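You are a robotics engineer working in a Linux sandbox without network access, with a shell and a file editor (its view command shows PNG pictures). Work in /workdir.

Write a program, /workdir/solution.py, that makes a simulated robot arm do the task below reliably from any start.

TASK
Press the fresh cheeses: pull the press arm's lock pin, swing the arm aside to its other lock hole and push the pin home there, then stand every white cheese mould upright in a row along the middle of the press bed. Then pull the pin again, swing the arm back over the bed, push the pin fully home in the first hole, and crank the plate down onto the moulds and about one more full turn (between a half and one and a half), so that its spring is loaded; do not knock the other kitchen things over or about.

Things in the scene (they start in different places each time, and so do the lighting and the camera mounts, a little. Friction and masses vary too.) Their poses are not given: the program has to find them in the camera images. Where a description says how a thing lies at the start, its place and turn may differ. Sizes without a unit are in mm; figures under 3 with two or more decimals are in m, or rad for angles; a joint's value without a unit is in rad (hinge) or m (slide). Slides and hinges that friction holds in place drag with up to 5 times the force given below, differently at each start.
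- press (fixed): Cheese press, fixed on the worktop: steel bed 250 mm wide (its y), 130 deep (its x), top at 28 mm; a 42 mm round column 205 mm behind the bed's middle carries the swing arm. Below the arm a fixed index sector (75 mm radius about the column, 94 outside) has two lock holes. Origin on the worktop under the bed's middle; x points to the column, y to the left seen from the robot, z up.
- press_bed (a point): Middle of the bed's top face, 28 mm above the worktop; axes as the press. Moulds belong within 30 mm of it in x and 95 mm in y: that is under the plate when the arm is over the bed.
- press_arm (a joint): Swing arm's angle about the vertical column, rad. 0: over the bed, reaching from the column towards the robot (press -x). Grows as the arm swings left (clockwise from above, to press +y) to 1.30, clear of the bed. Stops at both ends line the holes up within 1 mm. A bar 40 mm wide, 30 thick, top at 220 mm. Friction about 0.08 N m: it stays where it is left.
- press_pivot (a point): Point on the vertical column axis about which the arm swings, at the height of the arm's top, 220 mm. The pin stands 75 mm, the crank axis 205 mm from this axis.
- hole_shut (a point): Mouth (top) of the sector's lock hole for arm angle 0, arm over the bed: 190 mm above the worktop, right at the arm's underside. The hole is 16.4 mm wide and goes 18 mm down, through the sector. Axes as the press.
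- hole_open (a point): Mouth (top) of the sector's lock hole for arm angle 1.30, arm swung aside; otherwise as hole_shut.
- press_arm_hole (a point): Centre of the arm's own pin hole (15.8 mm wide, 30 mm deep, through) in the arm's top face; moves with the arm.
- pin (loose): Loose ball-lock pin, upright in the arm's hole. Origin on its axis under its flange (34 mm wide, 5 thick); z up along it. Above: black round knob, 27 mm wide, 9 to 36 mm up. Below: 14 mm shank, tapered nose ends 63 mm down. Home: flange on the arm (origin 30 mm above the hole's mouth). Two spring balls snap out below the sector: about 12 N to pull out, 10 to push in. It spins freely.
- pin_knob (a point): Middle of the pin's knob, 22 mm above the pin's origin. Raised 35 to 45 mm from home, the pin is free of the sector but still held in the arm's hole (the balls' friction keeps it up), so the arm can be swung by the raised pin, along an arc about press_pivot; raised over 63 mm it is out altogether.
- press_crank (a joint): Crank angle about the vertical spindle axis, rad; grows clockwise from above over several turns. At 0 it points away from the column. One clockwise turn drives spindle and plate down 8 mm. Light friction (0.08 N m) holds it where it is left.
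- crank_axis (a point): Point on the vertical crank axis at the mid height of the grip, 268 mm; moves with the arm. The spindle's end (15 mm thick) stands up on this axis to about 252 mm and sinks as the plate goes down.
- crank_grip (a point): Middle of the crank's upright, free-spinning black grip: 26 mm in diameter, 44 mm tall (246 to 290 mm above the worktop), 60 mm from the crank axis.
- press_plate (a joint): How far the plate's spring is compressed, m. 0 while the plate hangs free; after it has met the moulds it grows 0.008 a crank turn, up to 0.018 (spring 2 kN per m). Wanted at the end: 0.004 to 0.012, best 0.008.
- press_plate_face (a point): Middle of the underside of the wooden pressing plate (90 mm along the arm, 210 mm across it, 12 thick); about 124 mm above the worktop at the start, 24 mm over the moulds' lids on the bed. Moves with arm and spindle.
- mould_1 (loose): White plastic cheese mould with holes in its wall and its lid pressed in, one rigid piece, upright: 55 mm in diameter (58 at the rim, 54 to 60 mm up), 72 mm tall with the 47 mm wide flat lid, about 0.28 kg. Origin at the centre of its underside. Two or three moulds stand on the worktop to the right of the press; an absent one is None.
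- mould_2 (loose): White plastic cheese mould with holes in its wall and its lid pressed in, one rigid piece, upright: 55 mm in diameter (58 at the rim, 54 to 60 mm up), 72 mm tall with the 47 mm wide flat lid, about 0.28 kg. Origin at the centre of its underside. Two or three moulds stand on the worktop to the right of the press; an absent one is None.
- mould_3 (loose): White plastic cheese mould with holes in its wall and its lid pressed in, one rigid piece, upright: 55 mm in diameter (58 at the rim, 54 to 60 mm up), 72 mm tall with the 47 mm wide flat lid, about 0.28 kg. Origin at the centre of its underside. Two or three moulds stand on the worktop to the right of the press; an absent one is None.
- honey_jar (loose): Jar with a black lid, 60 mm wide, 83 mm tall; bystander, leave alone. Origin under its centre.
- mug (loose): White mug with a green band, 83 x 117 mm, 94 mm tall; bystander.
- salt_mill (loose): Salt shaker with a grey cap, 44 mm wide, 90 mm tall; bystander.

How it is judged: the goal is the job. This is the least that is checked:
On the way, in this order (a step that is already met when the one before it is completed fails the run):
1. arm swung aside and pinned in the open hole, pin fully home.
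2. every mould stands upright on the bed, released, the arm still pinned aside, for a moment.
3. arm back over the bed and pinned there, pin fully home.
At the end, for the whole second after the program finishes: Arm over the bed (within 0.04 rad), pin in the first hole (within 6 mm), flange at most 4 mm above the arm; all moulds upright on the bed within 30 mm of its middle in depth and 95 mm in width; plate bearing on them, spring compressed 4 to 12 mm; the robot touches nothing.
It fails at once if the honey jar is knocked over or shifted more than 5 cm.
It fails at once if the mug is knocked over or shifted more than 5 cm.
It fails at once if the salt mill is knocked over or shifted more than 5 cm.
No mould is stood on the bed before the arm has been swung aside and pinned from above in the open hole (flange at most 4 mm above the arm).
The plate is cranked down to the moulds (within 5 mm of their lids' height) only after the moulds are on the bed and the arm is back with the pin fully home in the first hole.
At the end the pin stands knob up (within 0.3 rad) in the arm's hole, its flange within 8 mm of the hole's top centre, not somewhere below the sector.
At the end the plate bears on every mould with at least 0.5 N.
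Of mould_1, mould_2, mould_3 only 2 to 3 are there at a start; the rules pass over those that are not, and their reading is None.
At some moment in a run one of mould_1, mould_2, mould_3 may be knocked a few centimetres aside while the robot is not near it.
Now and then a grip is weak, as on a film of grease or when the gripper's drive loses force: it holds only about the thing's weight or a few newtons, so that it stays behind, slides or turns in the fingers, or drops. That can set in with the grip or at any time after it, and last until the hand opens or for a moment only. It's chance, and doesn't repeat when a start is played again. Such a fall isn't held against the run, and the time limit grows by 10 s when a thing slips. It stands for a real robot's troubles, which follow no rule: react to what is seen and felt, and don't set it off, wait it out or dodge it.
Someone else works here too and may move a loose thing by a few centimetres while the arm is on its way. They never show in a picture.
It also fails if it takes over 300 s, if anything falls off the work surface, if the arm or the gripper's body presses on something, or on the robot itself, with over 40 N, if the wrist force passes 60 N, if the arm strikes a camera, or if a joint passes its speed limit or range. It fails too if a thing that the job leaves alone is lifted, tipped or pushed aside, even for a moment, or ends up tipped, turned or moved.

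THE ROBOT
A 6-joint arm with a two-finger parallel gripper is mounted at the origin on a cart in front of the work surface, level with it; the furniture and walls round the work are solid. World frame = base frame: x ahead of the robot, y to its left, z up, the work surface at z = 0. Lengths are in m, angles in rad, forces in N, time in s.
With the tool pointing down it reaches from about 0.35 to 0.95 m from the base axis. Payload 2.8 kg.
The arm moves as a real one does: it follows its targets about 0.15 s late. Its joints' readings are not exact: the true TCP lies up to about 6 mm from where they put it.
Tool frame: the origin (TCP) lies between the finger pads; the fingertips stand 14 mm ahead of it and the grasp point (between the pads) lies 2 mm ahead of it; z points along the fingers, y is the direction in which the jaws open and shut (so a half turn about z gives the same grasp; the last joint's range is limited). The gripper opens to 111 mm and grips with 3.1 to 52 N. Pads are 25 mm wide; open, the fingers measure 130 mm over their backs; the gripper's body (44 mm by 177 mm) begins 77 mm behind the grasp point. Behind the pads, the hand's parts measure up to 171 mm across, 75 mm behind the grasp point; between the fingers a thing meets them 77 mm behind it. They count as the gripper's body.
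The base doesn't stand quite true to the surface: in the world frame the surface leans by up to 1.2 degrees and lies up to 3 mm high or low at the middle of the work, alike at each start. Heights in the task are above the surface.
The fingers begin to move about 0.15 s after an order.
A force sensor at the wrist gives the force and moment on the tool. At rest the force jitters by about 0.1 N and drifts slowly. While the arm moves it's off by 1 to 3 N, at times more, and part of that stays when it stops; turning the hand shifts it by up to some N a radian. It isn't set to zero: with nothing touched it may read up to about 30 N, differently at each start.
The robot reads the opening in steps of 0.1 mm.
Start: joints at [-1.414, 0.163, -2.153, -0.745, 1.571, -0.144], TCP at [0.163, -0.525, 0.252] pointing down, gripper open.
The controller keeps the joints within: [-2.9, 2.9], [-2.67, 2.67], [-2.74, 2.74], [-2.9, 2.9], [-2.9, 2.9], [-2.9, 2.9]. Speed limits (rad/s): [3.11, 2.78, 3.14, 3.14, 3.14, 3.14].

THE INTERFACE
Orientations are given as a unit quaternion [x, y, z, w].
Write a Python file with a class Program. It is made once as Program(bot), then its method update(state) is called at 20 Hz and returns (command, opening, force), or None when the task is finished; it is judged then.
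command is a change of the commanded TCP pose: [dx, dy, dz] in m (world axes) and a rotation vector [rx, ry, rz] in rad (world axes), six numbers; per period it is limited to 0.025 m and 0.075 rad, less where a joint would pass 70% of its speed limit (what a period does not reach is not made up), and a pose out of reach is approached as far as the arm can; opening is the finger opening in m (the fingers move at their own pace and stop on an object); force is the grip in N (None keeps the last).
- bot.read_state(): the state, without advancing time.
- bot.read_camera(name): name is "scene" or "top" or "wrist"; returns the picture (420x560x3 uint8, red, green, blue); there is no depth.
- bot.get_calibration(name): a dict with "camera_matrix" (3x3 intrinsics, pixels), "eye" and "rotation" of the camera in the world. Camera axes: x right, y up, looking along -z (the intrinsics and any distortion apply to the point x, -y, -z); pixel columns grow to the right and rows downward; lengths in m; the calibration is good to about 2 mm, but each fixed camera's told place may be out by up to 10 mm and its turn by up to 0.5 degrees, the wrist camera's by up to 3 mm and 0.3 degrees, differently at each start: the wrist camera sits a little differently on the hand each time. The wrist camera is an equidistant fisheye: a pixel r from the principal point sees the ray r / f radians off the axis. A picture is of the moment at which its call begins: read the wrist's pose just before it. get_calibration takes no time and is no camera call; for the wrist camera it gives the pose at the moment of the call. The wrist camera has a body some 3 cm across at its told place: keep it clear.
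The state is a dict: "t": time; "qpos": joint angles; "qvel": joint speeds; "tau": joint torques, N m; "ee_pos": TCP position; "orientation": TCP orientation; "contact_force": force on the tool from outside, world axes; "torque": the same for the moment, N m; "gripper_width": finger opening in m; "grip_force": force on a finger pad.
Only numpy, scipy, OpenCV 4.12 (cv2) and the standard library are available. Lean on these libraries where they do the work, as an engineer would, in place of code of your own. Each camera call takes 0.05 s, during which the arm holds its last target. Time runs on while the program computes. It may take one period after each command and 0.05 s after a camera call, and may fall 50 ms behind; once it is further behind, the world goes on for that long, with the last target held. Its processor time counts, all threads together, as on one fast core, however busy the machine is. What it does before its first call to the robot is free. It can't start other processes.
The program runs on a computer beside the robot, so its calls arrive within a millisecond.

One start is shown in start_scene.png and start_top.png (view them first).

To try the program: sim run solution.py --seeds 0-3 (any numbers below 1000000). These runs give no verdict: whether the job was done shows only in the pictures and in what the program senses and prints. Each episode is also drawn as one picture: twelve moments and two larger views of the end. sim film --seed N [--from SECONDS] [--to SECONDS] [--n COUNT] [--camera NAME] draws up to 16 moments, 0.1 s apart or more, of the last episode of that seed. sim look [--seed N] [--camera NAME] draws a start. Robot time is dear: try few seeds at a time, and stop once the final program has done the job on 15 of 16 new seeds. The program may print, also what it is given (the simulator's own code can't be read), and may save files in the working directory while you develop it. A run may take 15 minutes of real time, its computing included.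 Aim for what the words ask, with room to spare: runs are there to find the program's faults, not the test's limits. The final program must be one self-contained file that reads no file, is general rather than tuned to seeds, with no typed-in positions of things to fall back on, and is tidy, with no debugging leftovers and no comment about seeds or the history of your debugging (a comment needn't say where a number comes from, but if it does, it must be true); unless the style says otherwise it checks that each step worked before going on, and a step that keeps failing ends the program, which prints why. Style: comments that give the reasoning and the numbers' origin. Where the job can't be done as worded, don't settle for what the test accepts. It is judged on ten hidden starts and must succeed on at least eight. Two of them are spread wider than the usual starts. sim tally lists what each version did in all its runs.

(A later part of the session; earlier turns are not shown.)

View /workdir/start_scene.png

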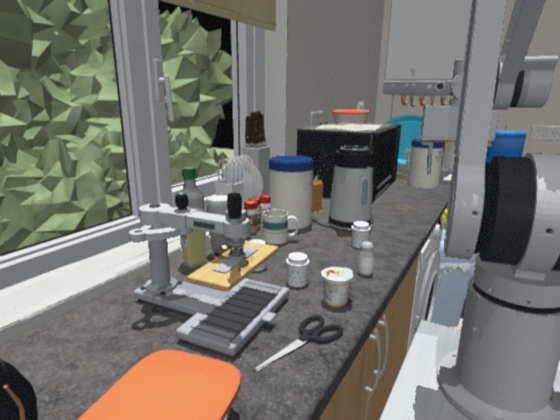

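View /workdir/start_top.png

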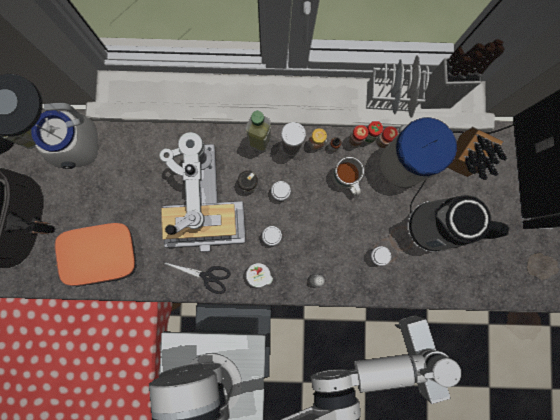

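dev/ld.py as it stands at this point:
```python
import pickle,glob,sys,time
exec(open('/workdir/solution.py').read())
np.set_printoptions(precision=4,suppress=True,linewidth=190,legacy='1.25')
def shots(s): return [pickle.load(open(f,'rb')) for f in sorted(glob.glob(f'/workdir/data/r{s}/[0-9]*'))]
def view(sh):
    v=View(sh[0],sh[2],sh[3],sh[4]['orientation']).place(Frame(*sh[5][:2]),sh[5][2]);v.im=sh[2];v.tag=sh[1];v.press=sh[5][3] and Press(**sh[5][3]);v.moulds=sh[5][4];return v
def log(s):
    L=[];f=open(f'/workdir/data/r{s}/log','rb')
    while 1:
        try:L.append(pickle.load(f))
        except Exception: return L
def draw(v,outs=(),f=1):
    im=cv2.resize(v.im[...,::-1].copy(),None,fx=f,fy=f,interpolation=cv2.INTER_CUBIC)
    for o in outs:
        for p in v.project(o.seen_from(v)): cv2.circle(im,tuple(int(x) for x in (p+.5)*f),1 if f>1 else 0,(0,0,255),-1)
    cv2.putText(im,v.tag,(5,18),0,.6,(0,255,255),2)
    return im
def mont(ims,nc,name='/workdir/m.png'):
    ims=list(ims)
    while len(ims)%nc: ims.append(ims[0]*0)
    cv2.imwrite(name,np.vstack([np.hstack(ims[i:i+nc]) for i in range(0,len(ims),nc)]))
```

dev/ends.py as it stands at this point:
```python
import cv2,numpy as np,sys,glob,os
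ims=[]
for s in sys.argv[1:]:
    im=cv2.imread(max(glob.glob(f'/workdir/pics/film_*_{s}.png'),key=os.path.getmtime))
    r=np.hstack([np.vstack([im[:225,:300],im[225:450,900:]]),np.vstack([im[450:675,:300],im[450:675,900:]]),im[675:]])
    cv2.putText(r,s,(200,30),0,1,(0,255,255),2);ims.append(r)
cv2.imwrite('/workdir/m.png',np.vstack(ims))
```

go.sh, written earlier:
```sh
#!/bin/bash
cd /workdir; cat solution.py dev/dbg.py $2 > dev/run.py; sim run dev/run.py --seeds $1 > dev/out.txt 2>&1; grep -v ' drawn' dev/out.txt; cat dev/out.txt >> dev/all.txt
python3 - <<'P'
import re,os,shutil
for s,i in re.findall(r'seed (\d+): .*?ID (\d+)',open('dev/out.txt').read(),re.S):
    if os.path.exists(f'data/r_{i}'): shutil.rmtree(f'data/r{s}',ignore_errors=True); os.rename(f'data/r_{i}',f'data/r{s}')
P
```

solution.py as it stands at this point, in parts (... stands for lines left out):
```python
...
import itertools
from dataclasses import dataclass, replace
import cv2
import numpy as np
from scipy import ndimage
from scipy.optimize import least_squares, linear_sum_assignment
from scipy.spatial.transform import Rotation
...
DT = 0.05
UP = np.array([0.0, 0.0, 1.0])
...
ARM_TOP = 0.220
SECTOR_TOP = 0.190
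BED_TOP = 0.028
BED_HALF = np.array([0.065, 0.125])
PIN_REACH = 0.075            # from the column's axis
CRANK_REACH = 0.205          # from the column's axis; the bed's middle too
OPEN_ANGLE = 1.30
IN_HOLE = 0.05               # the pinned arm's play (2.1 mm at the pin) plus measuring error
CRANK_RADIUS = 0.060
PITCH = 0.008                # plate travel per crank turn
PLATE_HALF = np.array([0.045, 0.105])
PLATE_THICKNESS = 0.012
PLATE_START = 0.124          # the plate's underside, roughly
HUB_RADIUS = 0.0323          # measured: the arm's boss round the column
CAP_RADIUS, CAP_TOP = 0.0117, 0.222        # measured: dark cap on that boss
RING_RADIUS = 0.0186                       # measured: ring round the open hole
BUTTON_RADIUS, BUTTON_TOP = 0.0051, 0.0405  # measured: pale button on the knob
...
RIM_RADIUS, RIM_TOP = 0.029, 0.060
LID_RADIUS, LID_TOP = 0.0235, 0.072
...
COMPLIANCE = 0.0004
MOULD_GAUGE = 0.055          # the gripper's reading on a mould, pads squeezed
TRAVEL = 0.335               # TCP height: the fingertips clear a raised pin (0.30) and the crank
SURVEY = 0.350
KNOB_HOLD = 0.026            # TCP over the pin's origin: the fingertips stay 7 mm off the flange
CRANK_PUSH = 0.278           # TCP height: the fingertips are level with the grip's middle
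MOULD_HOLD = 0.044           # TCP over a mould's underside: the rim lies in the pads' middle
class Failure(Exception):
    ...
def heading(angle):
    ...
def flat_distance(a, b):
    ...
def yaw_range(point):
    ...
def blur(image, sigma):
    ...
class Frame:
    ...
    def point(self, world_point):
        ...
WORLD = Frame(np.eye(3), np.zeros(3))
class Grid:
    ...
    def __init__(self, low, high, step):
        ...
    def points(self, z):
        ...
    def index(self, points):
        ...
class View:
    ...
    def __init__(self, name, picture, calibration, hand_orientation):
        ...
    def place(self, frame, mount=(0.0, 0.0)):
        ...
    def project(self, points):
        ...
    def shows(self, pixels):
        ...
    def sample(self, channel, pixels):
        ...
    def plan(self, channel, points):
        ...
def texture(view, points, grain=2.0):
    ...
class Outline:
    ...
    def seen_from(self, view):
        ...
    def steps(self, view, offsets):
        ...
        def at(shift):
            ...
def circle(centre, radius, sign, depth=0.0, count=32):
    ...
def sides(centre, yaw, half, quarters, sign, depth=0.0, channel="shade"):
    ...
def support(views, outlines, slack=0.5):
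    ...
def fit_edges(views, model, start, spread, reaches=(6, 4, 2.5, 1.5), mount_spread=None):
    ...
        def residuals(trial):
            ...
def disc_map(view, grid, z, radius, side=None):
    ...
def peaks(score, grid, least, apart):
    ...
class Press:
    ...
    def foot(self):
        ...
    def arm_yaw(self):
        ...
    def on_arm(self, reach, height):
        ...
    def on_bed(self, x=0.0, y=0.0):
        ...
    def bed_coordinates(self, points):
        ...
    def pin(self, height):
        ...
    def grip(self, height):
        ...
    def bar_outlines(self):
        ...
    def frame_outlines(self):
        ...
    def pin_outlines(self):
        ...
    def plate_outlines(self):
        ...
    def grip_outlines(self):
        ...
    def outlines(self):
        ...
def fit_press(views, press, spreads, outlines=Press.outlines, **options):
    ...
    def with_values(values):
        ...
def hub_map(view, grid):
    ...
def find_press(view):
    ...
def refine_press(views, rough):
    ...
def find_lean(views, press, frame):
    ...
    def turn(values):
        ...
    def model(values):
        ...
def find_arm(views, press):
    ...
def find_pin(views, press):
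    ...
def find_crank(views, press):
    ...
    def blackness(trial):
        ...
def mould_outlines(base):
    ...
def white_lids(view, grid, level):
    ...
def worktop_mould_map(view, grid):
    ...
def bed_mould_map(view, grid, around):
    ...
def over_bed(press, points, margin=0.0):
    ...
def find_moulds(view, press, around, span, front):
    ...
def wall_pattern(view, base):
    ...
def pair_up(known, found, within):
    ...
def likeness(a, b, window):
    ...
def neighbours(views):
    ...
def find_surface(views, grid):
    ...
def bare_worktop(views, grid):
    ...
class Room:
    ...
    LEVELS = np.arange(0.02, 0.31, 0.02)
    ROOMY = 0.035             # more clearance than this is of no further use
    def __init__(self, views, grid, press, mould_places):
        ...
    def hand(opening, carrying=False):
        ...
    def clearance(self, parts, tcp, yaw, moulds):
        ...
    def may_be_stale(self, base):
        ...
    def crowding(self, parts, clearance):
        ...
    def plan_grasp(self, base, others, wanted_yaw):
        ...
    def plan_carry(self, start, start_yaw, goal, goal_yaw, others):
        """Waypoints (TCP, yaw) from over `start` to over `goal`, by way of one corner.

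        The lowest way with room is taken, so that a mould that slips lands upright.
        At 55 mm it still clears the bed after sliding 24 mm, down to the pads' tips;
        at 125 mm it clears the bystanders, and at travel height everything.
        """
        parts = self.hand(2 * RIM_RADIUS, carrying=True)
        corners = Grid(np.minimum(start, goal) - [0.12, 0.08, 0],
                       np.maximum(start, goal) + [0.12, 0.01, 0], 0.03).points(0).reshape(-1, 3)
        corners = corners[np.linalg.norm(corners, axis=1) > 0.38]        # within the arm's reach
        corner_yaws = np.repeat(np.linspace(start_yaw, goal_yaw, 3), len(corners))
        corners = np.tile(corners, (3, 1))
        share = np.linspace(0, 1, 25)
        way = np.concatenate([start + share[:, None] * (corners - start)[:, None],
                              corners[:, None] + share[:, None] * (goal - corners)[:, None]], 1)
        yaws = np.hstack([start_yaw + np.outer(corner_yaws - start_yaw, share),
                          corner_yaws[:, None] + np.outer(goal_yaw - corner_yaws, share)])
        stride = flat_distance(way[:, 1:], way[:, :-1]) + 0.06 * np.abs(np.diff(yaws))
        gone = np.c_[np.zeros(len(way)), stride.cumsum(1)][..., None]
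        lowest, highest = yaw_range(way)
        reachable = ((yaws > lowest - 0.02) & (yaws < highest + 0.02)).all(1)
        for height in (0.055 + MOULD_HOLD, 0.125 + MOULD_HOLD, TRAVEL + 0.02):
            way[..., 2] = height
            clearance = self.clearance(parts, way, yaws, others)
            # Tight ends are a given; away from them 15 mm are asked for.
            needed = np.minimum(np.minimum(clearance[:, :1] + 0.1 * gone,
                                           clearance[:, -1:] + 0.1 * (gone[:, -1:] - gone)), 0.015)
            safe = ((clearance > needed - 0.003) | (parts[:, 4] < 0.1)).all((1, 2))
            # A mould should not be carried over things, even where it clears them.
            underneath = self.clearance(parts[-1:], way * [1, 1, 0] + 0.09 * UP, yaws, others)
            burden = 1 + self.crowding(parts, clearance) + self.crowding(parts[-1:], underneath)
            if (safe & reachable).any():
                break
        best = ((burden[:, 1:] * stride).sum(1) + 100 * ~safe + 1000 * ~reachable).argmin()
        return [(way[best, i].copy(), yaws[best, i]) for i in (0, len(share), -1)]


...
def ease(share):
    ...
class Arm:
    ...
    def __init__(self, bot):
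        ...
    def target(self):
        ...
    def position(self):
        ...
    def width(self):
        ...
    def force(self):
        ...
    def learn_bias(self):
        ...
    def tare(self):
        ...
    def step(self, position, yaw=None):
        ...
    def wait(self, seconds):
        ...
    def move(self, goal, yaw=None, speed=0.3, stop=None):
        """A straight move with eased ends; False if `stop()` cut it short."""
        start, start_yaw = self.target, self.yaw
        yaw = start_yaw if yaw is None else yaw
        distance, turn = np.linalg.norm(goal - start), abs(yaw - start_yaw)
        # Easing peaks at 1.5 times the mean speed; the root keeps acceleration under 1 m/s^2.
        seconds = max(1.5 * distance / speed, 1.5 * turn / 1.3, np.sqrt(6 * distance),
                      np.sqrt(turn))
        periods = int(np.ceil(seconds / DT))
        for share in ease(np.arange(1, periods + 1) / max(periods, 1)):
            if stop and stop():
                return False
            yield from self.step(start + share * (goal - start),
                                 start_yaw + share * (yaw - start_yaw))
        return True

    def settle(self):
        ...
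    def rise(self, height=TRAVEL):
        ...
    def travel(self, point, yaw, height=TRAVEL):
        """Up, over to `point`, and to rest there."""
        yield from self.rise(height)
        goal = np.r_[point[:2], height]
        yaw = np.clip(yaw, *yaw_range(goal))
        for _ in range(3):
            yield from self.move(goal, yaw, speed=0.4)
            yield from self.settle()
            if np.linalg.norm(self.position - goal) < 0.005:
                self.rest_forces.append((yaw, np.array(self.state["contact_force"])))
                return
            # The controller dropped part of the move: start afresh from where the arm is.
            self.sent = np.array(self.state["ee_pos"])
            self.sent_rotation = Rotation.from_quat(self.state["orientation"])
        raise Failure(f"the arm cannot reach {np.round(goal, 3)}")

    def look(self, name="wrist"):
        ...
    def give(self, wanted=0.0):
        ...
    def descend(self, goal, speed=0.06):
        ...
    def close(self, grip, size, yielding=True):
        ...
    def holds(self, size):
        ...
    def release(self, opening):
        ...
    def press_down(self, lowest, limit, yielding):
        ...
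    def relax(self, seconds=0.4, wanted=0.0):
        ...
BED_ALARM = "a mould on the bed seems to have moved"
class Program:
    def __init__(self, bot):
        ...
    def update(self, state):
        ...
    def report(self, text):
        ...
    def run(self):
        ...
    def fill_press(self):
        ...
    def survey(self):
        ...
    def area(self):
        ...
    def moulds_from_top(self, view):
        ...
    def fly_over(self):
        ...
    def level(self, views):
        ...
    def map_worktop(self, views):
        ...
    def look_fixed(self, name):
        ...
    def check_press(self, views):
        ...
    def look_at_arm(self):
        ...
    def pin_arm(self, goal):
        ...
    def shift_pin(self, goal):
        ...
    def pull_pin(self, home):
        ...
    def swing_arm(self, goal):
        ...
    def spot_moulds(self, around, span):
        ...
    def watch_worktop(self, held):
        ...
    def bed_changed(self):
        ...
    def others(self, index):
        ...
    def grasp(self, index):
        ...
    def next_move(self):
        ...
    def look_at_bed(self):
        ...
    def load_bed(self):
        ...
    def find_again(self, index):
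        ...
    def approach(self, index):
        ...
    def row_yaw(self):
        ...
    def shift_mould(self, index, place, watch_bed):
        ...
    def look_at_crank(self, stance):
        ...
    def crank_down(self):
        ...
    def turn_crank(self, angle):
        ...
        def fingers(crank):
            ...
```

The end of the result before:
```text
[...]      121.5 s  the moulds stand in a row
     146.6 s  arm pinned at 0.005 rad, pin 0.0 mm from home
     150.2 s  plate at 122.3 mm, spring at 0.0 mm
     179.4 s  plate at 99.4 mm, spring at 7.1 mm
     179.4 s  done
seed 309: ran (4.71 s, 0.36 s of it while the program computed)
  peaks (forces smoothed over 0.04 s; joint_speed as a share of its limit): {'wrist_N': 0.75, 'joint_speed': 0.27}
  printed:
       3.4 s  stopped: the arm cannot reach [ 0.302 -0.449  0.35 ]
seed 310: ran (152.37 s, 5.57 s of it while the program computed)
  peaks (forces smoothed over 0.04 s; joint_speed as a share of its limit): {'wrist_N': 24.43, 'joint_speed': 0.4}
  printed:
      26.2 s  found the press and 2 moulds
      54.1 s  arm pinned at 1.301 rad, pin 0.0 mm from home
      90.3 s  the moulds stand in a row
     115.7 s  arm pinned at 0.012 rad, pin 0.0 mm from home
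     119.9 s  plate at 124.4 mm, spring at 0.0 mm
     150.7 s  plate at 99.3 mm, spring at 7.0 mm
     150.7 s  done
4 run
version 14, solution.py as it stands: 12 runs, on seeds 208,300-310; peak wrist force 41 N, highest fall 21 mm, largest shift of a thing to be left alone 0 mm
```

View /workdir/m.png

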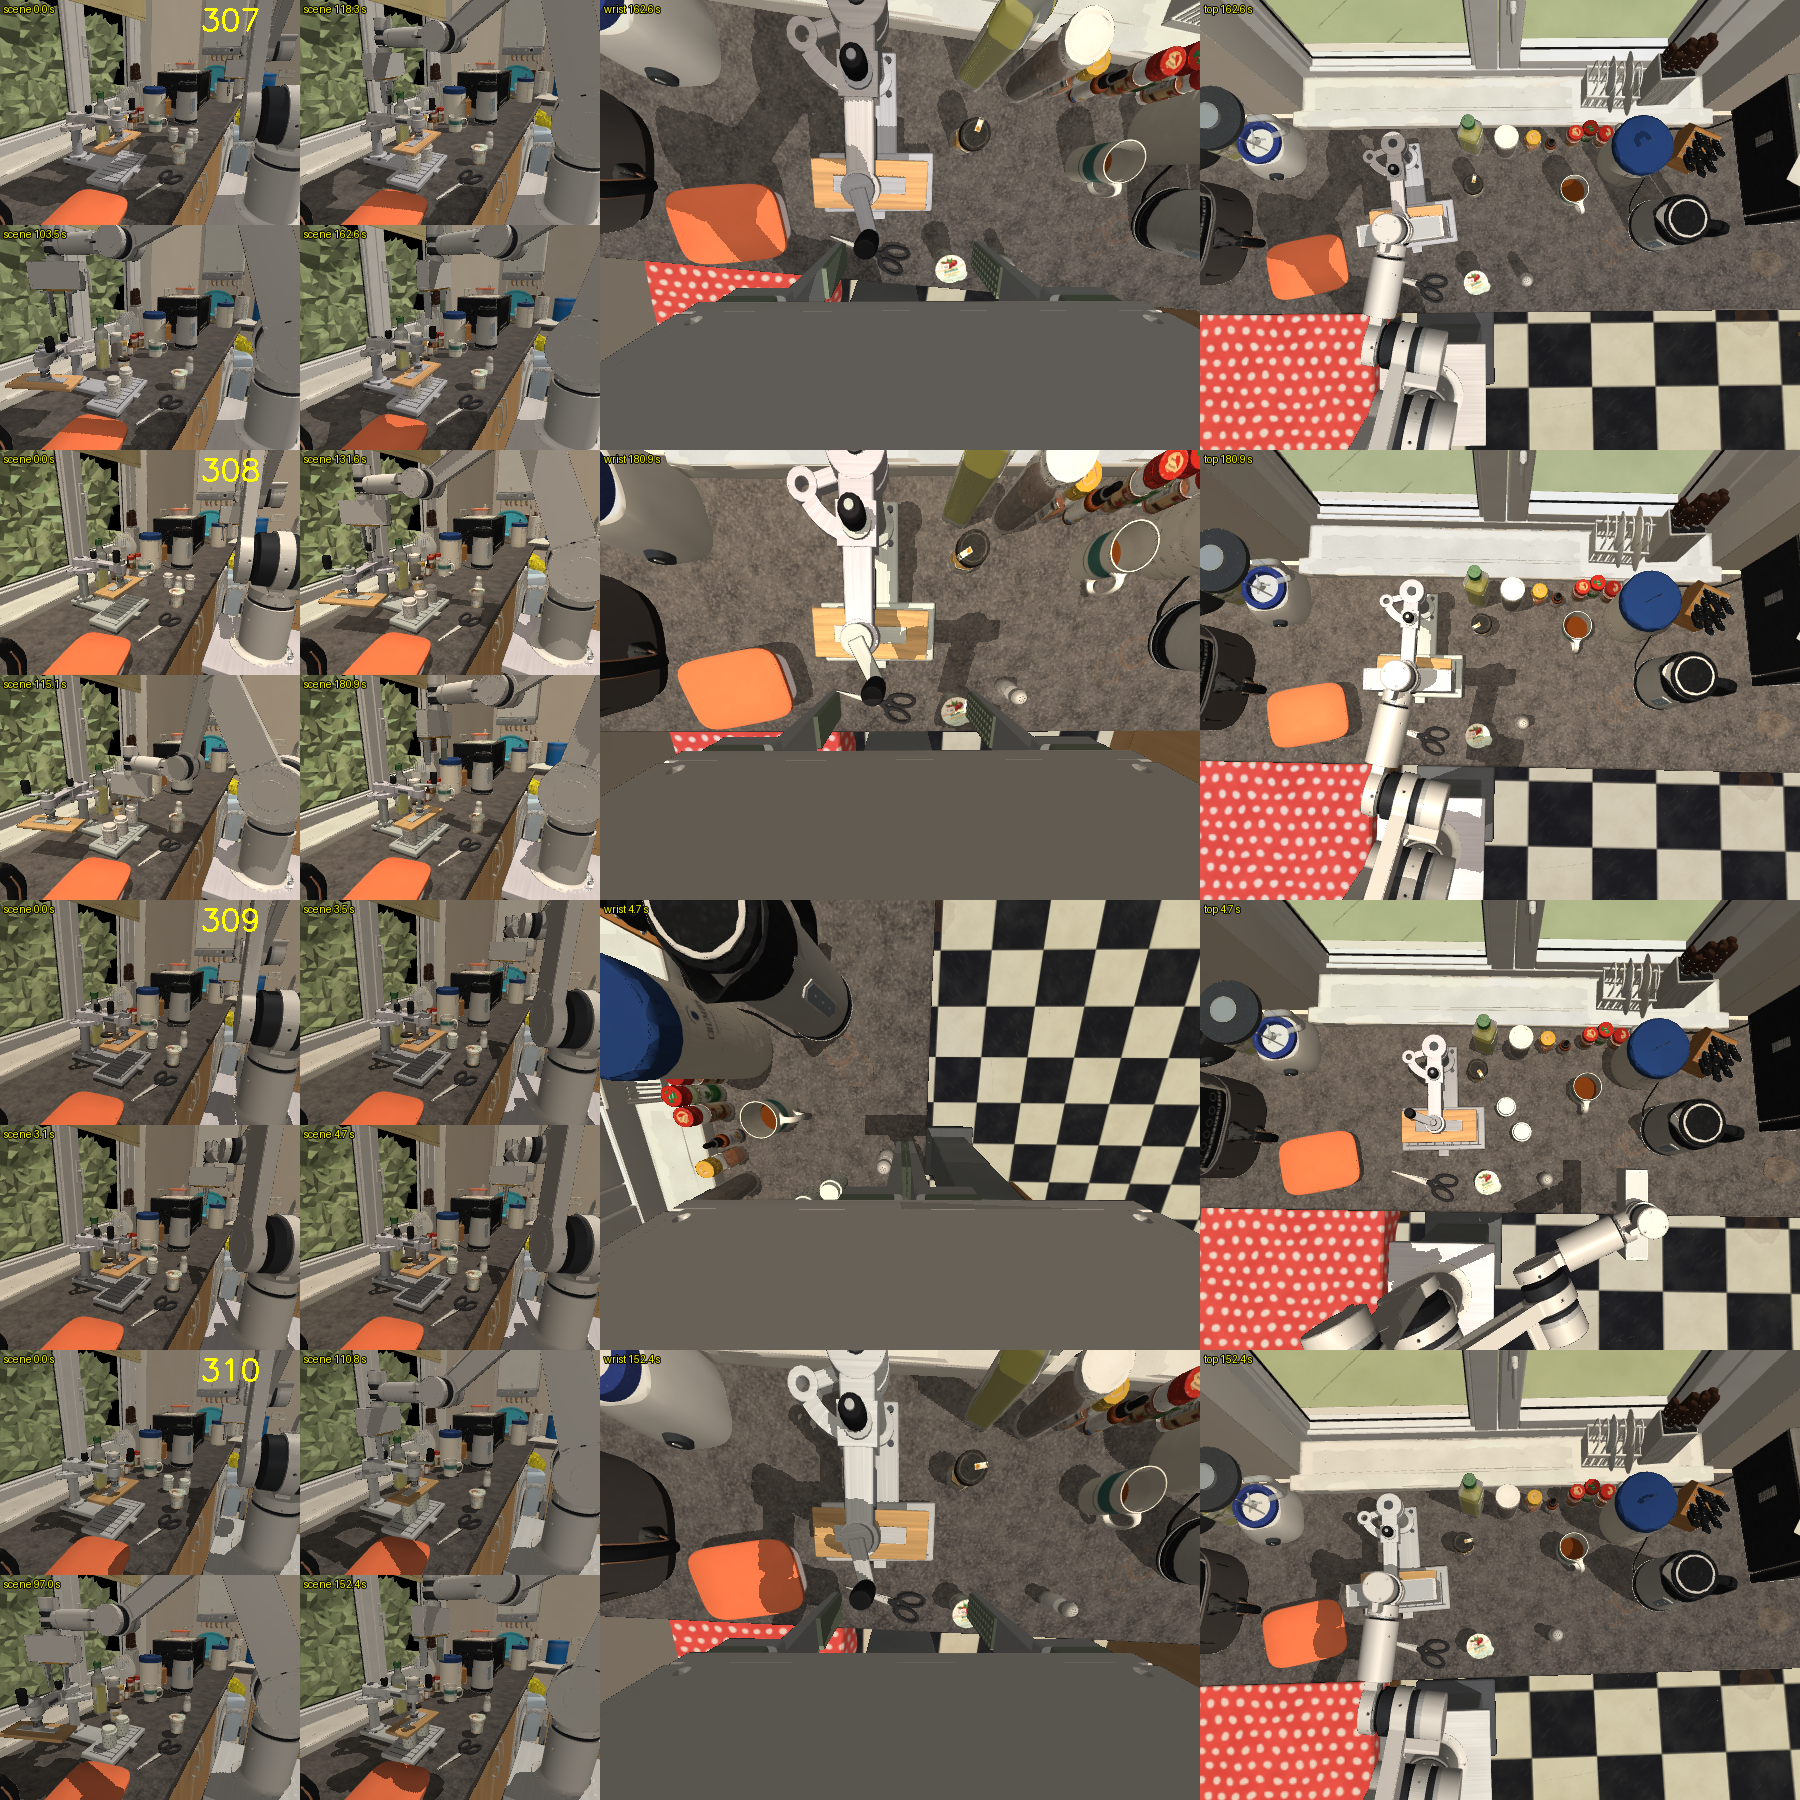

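```bash
cd /workdir && cat > dev/stop.py <<'P'

_Q=Program
class Program(_Q):
    def update(s,st):
        return None if st['t']>69 else super().update(st)
P
dev/go.sh 309,308 dev/stop.py; python3 - <<'P'
import sys; sys.path.insert(0,'dev')
from ld import *
L=log('309')
for l in L[::2]: print('%.2f'%l['t'],l['w'][-3:-1],(l['target']*1e3).round(1),((l['pos']-l['target'])*1e3).round(1))
for s in ['208','308','23','24','6','100','101','102']:
    L=log(s);E=np.array([a['pos']-a['target'] for a,b in zip(L,L[1:]) if 'settle' in a['w'] and 'settle' not in b['w'] and 'travel' in a['w']])*1e3
    print(s,len(E),'mean',E.mean(0).round(1),'sd',E.std(0).round(1),'max',np.linalg.norm(E,axis=1).max().round(1))
P
```

```text
seed 309: ran (4.59 s, 0.14 s of it while the program computed)
  peaks (forces smoothed over 0.04 s; joint_speed as a share of its limit): {'wrist_N': 0.75, 'joint_speed': 0.27}
  printed:
    ID 25785
       3.2 s  stopped: the arm cannot reach [ 0.302 -0.449  0.35 ]
seed 308: ran (70.31 s, 3.56 s of it while the program computed)
  peaks (forces smoothed over 0.04 s; joint_speed as a share of its limit): {'wrist_N': 25.34, 'joint_speed': 0.4}; upsets: ['mould_2 knocked at 52.3 s', 'mould_1 was moved 21 mm at 57.4 s']
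  printed:
    ID 97013
      25.9 s  found the press and 3 moulds
      53.2 s  arm pinned at 1.300 rad, pin 0.0 mm from home
2 run
0.00 ['rise', 'move'] [ 162.9 -524.9  252.9] [ 0.   0.  -1.1]
0.34 ['rise', 'move'] [ 162.9 -524.9  260.9] [ 0.   0.  -9.1]
0.44 ['rise', 'move'] [ 162.9 -524.9  274.6] [  0.    0.  -21.4]
0.54 ['rise', 'move'] [ 162.9 -524.9  291.8] [ -0.    0.1 -30.8]
0.64 ['rise', 'move'] [ 162.9 -524.9  310.1] [  0.1  -0.4 -34.7]
0.74 ['rise', 'move'] [ 162.9 -524.9  327.2] [  0.1  -0.8 -34.4]
0.84 ['rise', 'move'] [ 162.9 -524.9  340.9] [  0.2  -1.  -29.9]
0.94 ['rise', 'move'] [ 162.9 -524.9  348.9] [  0.2  -1.1 -20.9]
1.04 ['travel', 'move'] [ 163.9 -524.3  350. ] [-0.8 -1.7 -8.7]
1.14 ['travel', 'move'] [ 171.3 -520.3  350. ] [-8.3 -5.6 -1.4]
1.24 ['travel', 'move'] [ 184.6 -513.   350. ] [-20.5 -11.4  -0.3]
1.34 ['travel', 'move'] [ 202.  -503.5  350. ] [-30.3 -17.6   0.5]
1.44 ['travel', 'move'] [ 221.9 -492.7  350. ] [-36.7 -23.3   3.3]
1.54 ['travel', 'move'] [ 242.7 -481.4  350. ] [-40.1 -26.3   4.9]
1.64 ['travel', 'move'] [ 262.7 -470.5  350. ] [-40.4 -26.6   5. ]
1.74 ['travel', 'move'] [ 280.1 -461.   350. ] [-37.3 -25.1   5.2]
1.84 ['travel', 'move'] [ 293.4 -453.7  350. ] [-31.  -21.7   5.3]
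1.94 ['travel', 'move'] [ 300.8 -449.7  350. ] [-21.5 -16.1   5.2]
2.04 ['settle', 'wait'] [ 301.8 -449.1  350. ] [-10.1  -8.9   5.3]
2.14 ['settle', 'wait'] [ 301.8 -449.1  350. ] [-3.2 -4.4  5.2]
2.24 ['settle', 'wait'] [ 301.8 -449.1  350. ] [-0.9 -2.6  5. ]
2.34 ['settle', 'wait'] [ 301.8 -449.1  350. ] [-0.3 -2.1  4.9]
2.44 ['travel', 'move'] [ 301.7 -450.1  352.4] [ 0.1 -0.9  2.4]
2.54 ['travel', 'move'] [ 301.8 -449.1  350. ] [-0.  -0.8  2.4]
2.64 ['settle', 'wait'] [ 301.8 -449.1  350. ] [ 0.   0.6 -1.4]
2.74 ['settle', 'wait'] [ 301.8 -449.1  350. ] [-0.2  2.1 -4.6]
2.84 ['travel', 'move'] [ 301.6 -448.   347.4] [-0.2  1.3 -2.8]
2.94 ['travel', 'move'] [ 301.8 -449.1  350. ] [-0.1  2.1 -5.5]
3.04 ['settle', 'wait'] [ 301.8 -449.1  350. ] [ 0.1  1.6 -5.1]
3.14 ['settle', 'wait'] [ 301.8 -449.1  350. ] [ 0.1  1.6 -5.1]
208 21 mean [ 0.  -0.4  0.7] sd [0.6 1.  0.9] max 2.9
308 22 mean [ 0.  -0.5  0.7] sd [0.6 0.8 0.8] max 2.9
23 41 mean [ 0.1 -0.4  0.8] sd [0.8 1.  0.8] max 3.7
24 57 mean [ 0.1 -0.4  0.7] sd [0.8 0.8 0.9] max 2.9
6 49 mean [ 0.2 -0.4  0.7] sd [0.7 0.8 0.9] max 2.9
100 49 mean [ 0.1 -0.4  0.6] sd [0.7 1.  0.9] max 3.3
101 51 mean [ 0.1 -0.4  0.7] sd [0.7 0.9 0.8] max 3.0
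102 47 mean [ 0.1 -0.4  0.9] sd [0.7 1.  0.9] max 4.0
```

```bash
cd /workdir && grep -n "raise Failure" solution.py; python3 - <<'P'
import sys; sys.path.insert(0,'dev')
from ld import *
for s in ['208','308','23','24','6','100','101','102']:
    L=log(s);S=shots(s);V=[view(x) for x in S]
    r=np.array([np.hypot(*l['pos'][:2]) for l in L]);Q=np.array([l['q'] for l in L]);t=np.array([l['t'] for l in L])
    k=r.argmin();sp=np.abs(np.diff(Q,axis=0)/np.diff(t)[:,None]).max(0)
    p=Press(**L[-1]['press'])
    print(s,'bed',p.on_bed()[:2].round(3),'yaw %.2f'%p.yaw,'rmin %.3f z %.2f'%(r[k],L[k]['pos'][2]),Q[k].round(2),'qmax',np.abs(Q).max(0).round(2),'speed',sp.round(2))
    out=[]
    for tag,n in (('look_at_arm',2),('look_at_crank',3)):
        A=[v for v in V if v.tag.startswith(tag)]
        for i in range(0,len(A),n):
            G=A[i:i+n];tt=float(G[-1].tag.split()[1]);p=Press(**([l for l in L if l['t']>tt+.06]+[L[-1]])[0]['press'])
            o=[support(G,p.frame_outlines(),1.5),support(G,p.pin_outlines(),1.5)]
            if n==3:o+=[support(G,p.plate_outlines(),1.5),support(G,p.grip_outlines(),2.0)]
            out.append(np.round(o,2).tolist())
    print('   ',out)
P
```

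```bash
cd /workdir && sim film --seed 306 --from 128.6 --to 154.4 --n 2 --camera scene
```

```text
407:        raise Failure("the top camera shows no press")
602:        raise Failure("the worktop's plane could not be measured")
885:        raise Failure(f"the arm cannot reach {np.round(goal, 3)}")
982:                    raise Failure("the moulds do not stay in their row")
1035:            raise Failure(f"found {len(self.moulds)} moulds instead of two or three")
1093:            raise Failure("the press or its pin does not look as expected")
1121:        raise Failure(f"the arm could not be pinned at {goal:.2f} rad")
1252:            raise Failure("the moulds on the bed block each other's places")
1269:        raise Failure("a mould on the bed does not stand upright")
1284:        raise Failure("the moulds could not be brought onto the bed")
1293:        raise Failure("a mould is lost or has fallen over")
1313:                raise Failure("there is no room for the fingers beside a mould")
1397:            raise Failure("the plate or the crank cannot be made out")
1412:                raise Failure("the plate is not where the moulds' lids should stop it")
1415:                    raise Failure("the arm came loose while cranking")
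1422:        raise Failure("the spring could not be loaded")
208 bed [0.514 0.047] yaw 0.01 rmin 0.366 z 0.35 [-0.18 -0.5  -2.34 -0.27  1.57  1.4 ] qmax [1.41 0.6  2.34 0.74 1.57 1.53] speed [0.55 0.85 0.85 0.56 0.08 1.28]
    [[0.8399999737739563, 1.0], [0.949999988079071, 1.0]]
308 bed [0.507 0.037] yaw -0.00 rmin 0.367 z 0.35 [-0.25 -0.5  -2.34 -0.27  1.57  1.32] qmax [1.41 0.81 2.39 1.4  1.58 1.63] speed [0.58 0.85 0.82 1.04 0.03 1.28]
    [[0.800000011920929, 1.0], [0.9100000262260437, 1.0]]
23 bed [0.505 0.045] yaw -0.12 rmin 0.366 z 0.35 [-0.27 -0.5  -2.34 -0.27  1.57  1.31] qmax [1.41 0.79 2.42 1.42 1.57 2.32] speed [0.89 0.86 0.86 1.13 0.03 1.27]
    [[0.8399999737739563, 1.0], [0.9100000262260437, 1.0], [0.9200000166893005, 1.0], [0.9200000166893005, 1.0], [0.9300000071525574, 1.0, 0.8500000238418579, 0.8500000238418579], [0.9399999976158142, 1.0, 0.8799999952316284, 0.8199999928474426]]
24 bed [0.494 0.027] yaw -0.00 rmin 0.365 z 0.35 [-0.54 -0.47 -2.33 -0.28  1.56  1.03] qmax [1.41 0.86 2.45 1.46 1.58 2.57] speed [0.81 0.86 0.84 1.12 0.03 1.56]
    [[0.8100000023841858, 1.0], [0.9300000071525574, 1.0], [0.9300000071525574, 1.0], [0.8999999761581421, 1.0], [0.9300000071525574, 1.0, 0.8799999952316284, 0.9300000071525574], [0.9300000071525574, 1.0, 0.8799999952316284, 1.0]]
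6 bed [0.499 0.02 ] yaw -0.04 rmin 0.363 z 0.36 [-0.39 -0.48 -2.31 -0.25  1.56  1.21] qmax [1.41 0.83 2.64 1.78 1.57 2.79] speed [0.98 0.84 0.83 1.11 0.05 1.28]
    [[0.8600000143051147, 1.0], [0.9300000071525574, 1.0], [0.9300000071525574, 1.0], [0.8999999761581421, 1.0], [0.9399999976158142, 1.0, 0.8799999952316284, 0.9700000286102295], [0.9300000071525574, 1.0, 0.8799999952316284, 0.949999988079071]]
100 bed [0.509 0.042] yaw -0.14 rmin 0.366 z 0.35 [-0.28 -0.5  -2.34 -0.27  1.57  1.3 ] qmax [1.41 0.83 2.4  1.43 1.58 2.83] speed [0.62 0.86 0.88 1.08 0.06 1.27]
    [[0.8399999737739563, 1.0], [0.9399999976158142, 1.0], [0.9300000071525574, 1.0], [0.9399999976158142, 1.0], [0.8899999856948853, 1.0], [0.9100000262260437, 1.0], [0.9399999976158142, 1.0, 0.8799999952316284, 0.949999988079071], [0.9399999976158142, 1.0, 0.8399999737739563, 0.9800000190734863]]
101 bed [0.513 0.021] yaw 0.03 rmin 0.367 z 0.35 [-0.21 -0.5  -2.34 -0.27  1.57  1.37] qmax [1.41 0.71 2.48 1.59 1.57 2.63] speed [0.79 0.86 0.86 1.05 0.03 1.28]
    [[0.8299999833106995, 1.0], [0.9300000071525574, 1.0], [0.9300000071525574, 1.0], [0.8999999761581421, 1.0], [0.8999999761581421, 1.0], [0.9300000071525574, 1.0], [0.9300000071525574, 1.0], [0.8999999761581421, 1.0], [0.9300000071525574, 1.0, 0.8500000238418579, 0.9200000166893005], [0.9200000166893005, 1.0, 0.8700000047683716, 0.9599999785423279]]
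102 bed [0.487 0.04 ] yaw -0.06 rmin 0.354 z 0.34 [-0.36 -0.49 -2.39 -0.31  1.56  1.27] qmax [1.41 0.74 2.53 1.68 1.57 1.79] speed [1.02 0.91 0.83 1.17 0.04 1.27]
    [[0.8199999928474426, 1.0], [0.9300000071525574, 1.0], [0.9200000166893005, 1.0], [0.8899999856948853, 1.0], [0.8999999761581421, 1.0], [0.9399999976158142, 1.0, 0.8399999737739563, 0.9399999976158142], [0.9399999976158142, 1.0, 0.8799999952316284, 0.9599999785423279]]
```

```text
picture: /workdir/pics/part_0_306.png
```

```bash
cd /workdir && python3 - <<'P'
import sys; sys.path.insert(0,'dev')
from ld import *
A=[];b=[]
for s in ['208','23','24','6','100','101','102']:
    L=log(s);k=np.argmin([l['q'][2] for l in L]);l=L[k];print(s,l['q'][2].round(3),np.hypot(*l['pos'][:2]).round(3),l['pos'].round(3),l['w'][-4:])
    for l in L[::5]:
        r=np.sqrt(l['pos'][0]**2+l['pos'][1]**2-.079**2);z=l['pos'][2];A.append([r*r,r,z*z,z,1]);b.append(np.cos(l['q'][2]))
c=np.linalg.lstsq(np.array(A),np.array(b),rcond=None)[0];print(c,np.abs(np.array(A)@c-b).max())
for z in (.044,.1,.17,.335):
    print(z,[(R,np.arccos(np.clip(np.array([R*R-.079**2,np.sqrt(R*R-.079**2),z*z,z,1])@c,-1,1)).round(2)) for R in (.28,.3,.33,.35,.38,.42)])
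P
```

View /workdir/pics/part_0_306.png

```text
208 -2.343 0.367 [0.363 0.049 0.347] ['travel', 'settle', 'wait', 'step']
23 -2.419 0.494 [ 0.494 -0.001  0.1  ] ['load_bed', 'shift_mould', 'move', 'step']
24 -2.449 0.486 [ 0.486 -0.023  0.099] ['load_bed', 'shift_mould', 'move', 'step']
6 -2.64 0.422 [ 0.317 -0.278  0.07 ] ['shift_mould', 'descend', 'move', 'step']
100 -2.402 0.499 [ 0.497 -0.048  0.1  ] ['shift_mould', 'shift_mould', 'move', 'step']
101 -2.478 0.474 [ 0.458 -0.121  0.1  ] ['shift_mould', 'shift_mould', 'move', 'step']
102 -2.531 0.461 [ 0.308 -0.344  0.083] ['shift_mould', 'descend', 'move', 'step']
[ 3.4946 -1.5332  2.7317 -0.2507 -0.8367] 0.03215936801100039
0.044 [(0.28, 3.14), (0.3, 3.03), (0.33, 2.92), (0.35, 2.85), (0.38, 2.76), (0.42, 2.65)]
0.1 [(0.28, 3.03), (0.3, 2.97), (0.33, 2.88), (0.35, 2.83), (0.38, 2.74), (0.42, 2.63)]
0.17 [(0.28, 2.86), (0.3, 2.83), (0.33, 2.77), (0.35, 2.73), (0.38, 2.66), (0.42, 2.56)]
0.335 [(0.28, 2.46), (0.3, 2.44), (0.33, 2.41), (0.35, 2.39), (0.38, 2.35), (0.42, 2.28)]
```

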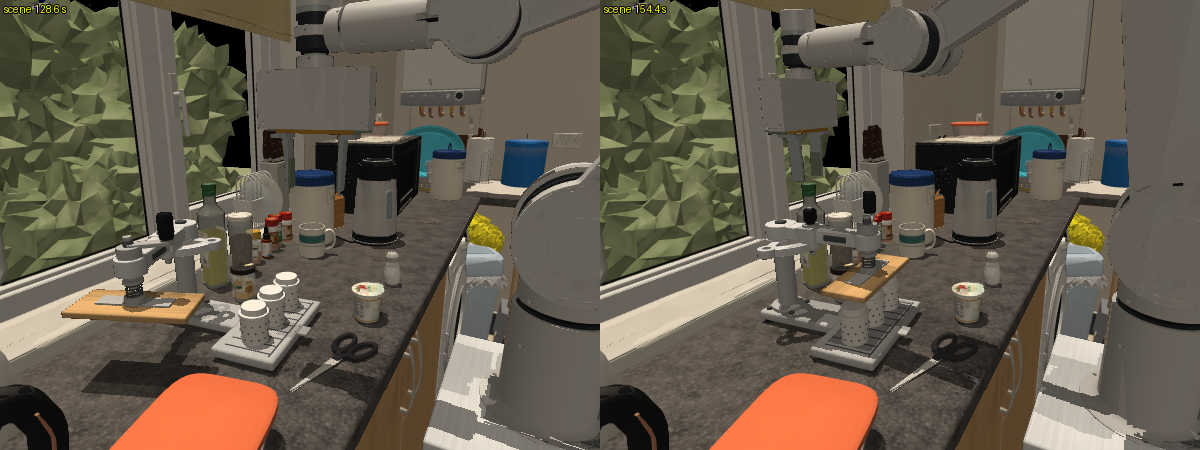

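```bash
cd /workdir && cp solution.py dev/v14.py && python3 - <<'P'
s=open('solution.py').read()
def rep(old,new):
    global s
    assert s.count(old)==1,old
    s=s.replace(old,new)
rep('''            if np.linalg.norm(self.position - goal) < 0.005:
                self.rest_forces.append((yaw, np.array(self.state["contact_force"])))
                return
            # The controller dropped part of the move: start afresh from where the arm is.
            self.sent = np.array(self.state["ee_pos"])
            self.sent_rotation''','''            # The hand mostly rests within 4 mm of its target, at worst 5.5 mm (measured). What
            # is beyond 4 mm is put down to a part of some move that the controller dropped.
            miss = self.state["ee_pos"] - self.sent
            distance = np.linalg.norm(miss)
            self.sent = self.sent + miss * (1 - 0.004 / max(distance, 0.004))
            if distance < 0.012:
                self.rest_forces.append((yaw, np.array(self.state["contact_force"])))
                return
            self.sent_rotation''')
rep('''        # Easing peaks at 1.5 times the mean speed; the root keeps acceleration under 1 m/s^2.
        seconds = max(1.5 * distance / speed, 1.5 * turn / 1.3, np.sqrt(6 * distance),
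                      np.sqrt(turn))
''','''        # The last joint also undoes the first one's turn, which is largest at the least reach;
        # together they must stay under the 2.2 rad/s at which the controller cuts a move short.
        last_joint = turn + distance / 0.35
        # Easing peaks at 1.5 times the mean speed; the root keeps acceleration under 1 m/s^2.
        seconds = max(1.5 * distance / speed, 1.5 * turn / 1.3, 1.5 * last_joint / 2.0,
                      np.sqrt(6 * distance), np.sqrt(turn))
''')
rep('''        corners = corners[np.linalg.norm(corners, axis=1) > 0.38]        # within the arm's reach
''','''        # This low, the elbow is 0.1 rad from its limit at 0.42 m from the base (measured).
        corners = corners[np.linalg.norm(corners, axis=1) > 0.41]
''')
open('solution.py','w').write(s)
P
awk 'length>100' solution.py; sed -n 845,895p solution.py; python3 -m pyflakes solution.py 2>&1 | head -3
sim run solution.py --seeds 309,400-402 2>&1 | tee -a dev/final3.txt | grep -v drawn; sim tally | tail -1; python3 dev/ends.py 309 400 401 402
```

View /workdir/m.png

```text
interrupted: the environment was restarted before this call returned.
```

```text
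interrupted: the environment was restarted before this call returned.
```

Call bash:
```json
{"restart": true}
```

```bash
cd /workdir; ls -l solution.py dev/v12.py dev/v14.py dev/final3.txt; diff dev/v14.py solution.py; cat dev/final3.txt; timeout 30 sim tally | tail -6; ls -t pics | head -5; pgrep -af "sim run"
```

```text
-rw-r--r-- 1 agent agent     0 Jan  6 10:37 dev/final3.txt
-rw-r--r-- 1 agent agent 69382 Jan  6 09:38 dev/v12.py
-rw-r--r-- 1 agent agent 70215 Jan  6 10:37 dev/v14.py
-rw-r--r-- 1 agent agent 70725 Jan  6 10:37 solution.py
743c743,744
<         corners = corners[np.linalg.norm(corners, axis=1) > 0.38]        # within the arm's reach
---
>         # This low, the elbow is 0.1 rad from its limit at 0.42 m from the base (measured).
>         corners = corners[np.linalg.norm(corners, axis=1) > 0.41]
847a849,851
>         # The last joint also undoes the first one's turn, which is largest at the least reach;
>         # together they must stay under the 2.2 rad/s at which the controller cuts a move short.
>         last_joint = turn + distance / 0.35
849,850c853,854
<         seconds = max(1.5 * distance / speed, 1.5 * turn / 1.3, np.sqrt(6 * distance),
<                       np.sqrt(turn))
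---
>         seconds = max(1.5 * distance / speed, 1.5 * turn / 1.3, 1.5 * last_joint / 2.0,
>                       np.sqrt(6 * distance), np.sqrt(turn))
879c883,888
<             if np.linalg.norm(self.position - goal) < 0.005:
---
>             # The hand mostly rests within 4 mm of its target, at worst 5.5 mm (measured). What
>             # is beyond 4 mm is put down to a part of some move that the controller dropped.
>             miss = self.state["ee_pos"] - self.sent
>             distance = np.linalg.norm(miss)
>             self.sent = self.sent + miss * (1 - 0.004 / max(distance, 0.004))
>             if distance < 0.012:
882,883d890
<             # The controller dropped part of the move: start afresh from where the arm is.
<             self.sent = np.array(self.state["ee_pos"])
version 11, dev/run.py: 2 runs, on seeds 100,102; peak wrist force 27 N, highest fall 17 mm, largest shift of a thing to be left alone 0 mm
version 12, solution.py: 12 runs, on seeds 200-211; peak wrist force 33 N, highest fall 0 mm, largest shift of a thing to be left alone 0 mm
version 13, dev/run.py: 1 runs, on seeds 208; peak wrist force 22 N, highest fall 0 mm, largest shift of a thing to be left alone 0 mm
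version 14, solution.py: 12 runs, on seeds 208,300-310; peak wrist force 41 N, highest fall 21 mm, largest shift of a thing to be left alone 0 mm
version 15, dev/run.py: 2 runs, on seeds 308-309; peak wrist force 25 N, highest fall 0 mm, largest shift of a thing to be left alone 0 mm
version 16, solution.py as it stands: 4 runs, on seeds 309,400-402; peak wrist force 0 N, highest fall 0 mm, largest shift of a thing to be left alone 0 mm
part_0_306.png
film_48_309.png
film_48_308.png
film_46_310.png
film_46_309.png
```

```bash
cd /workdir && cp solution.py dev/v16.py && cp dev/v14.py solution.py && timeout 600 sim run dev/v16.py --seeds 309,400,401 > dev/final3.txt 2>&1; echo rc $?; grep -v drawn dev/final3.txt; timeout 20 sim tally | tail -3; timeout 20 python3 dev/ends.py 309 400 401
```

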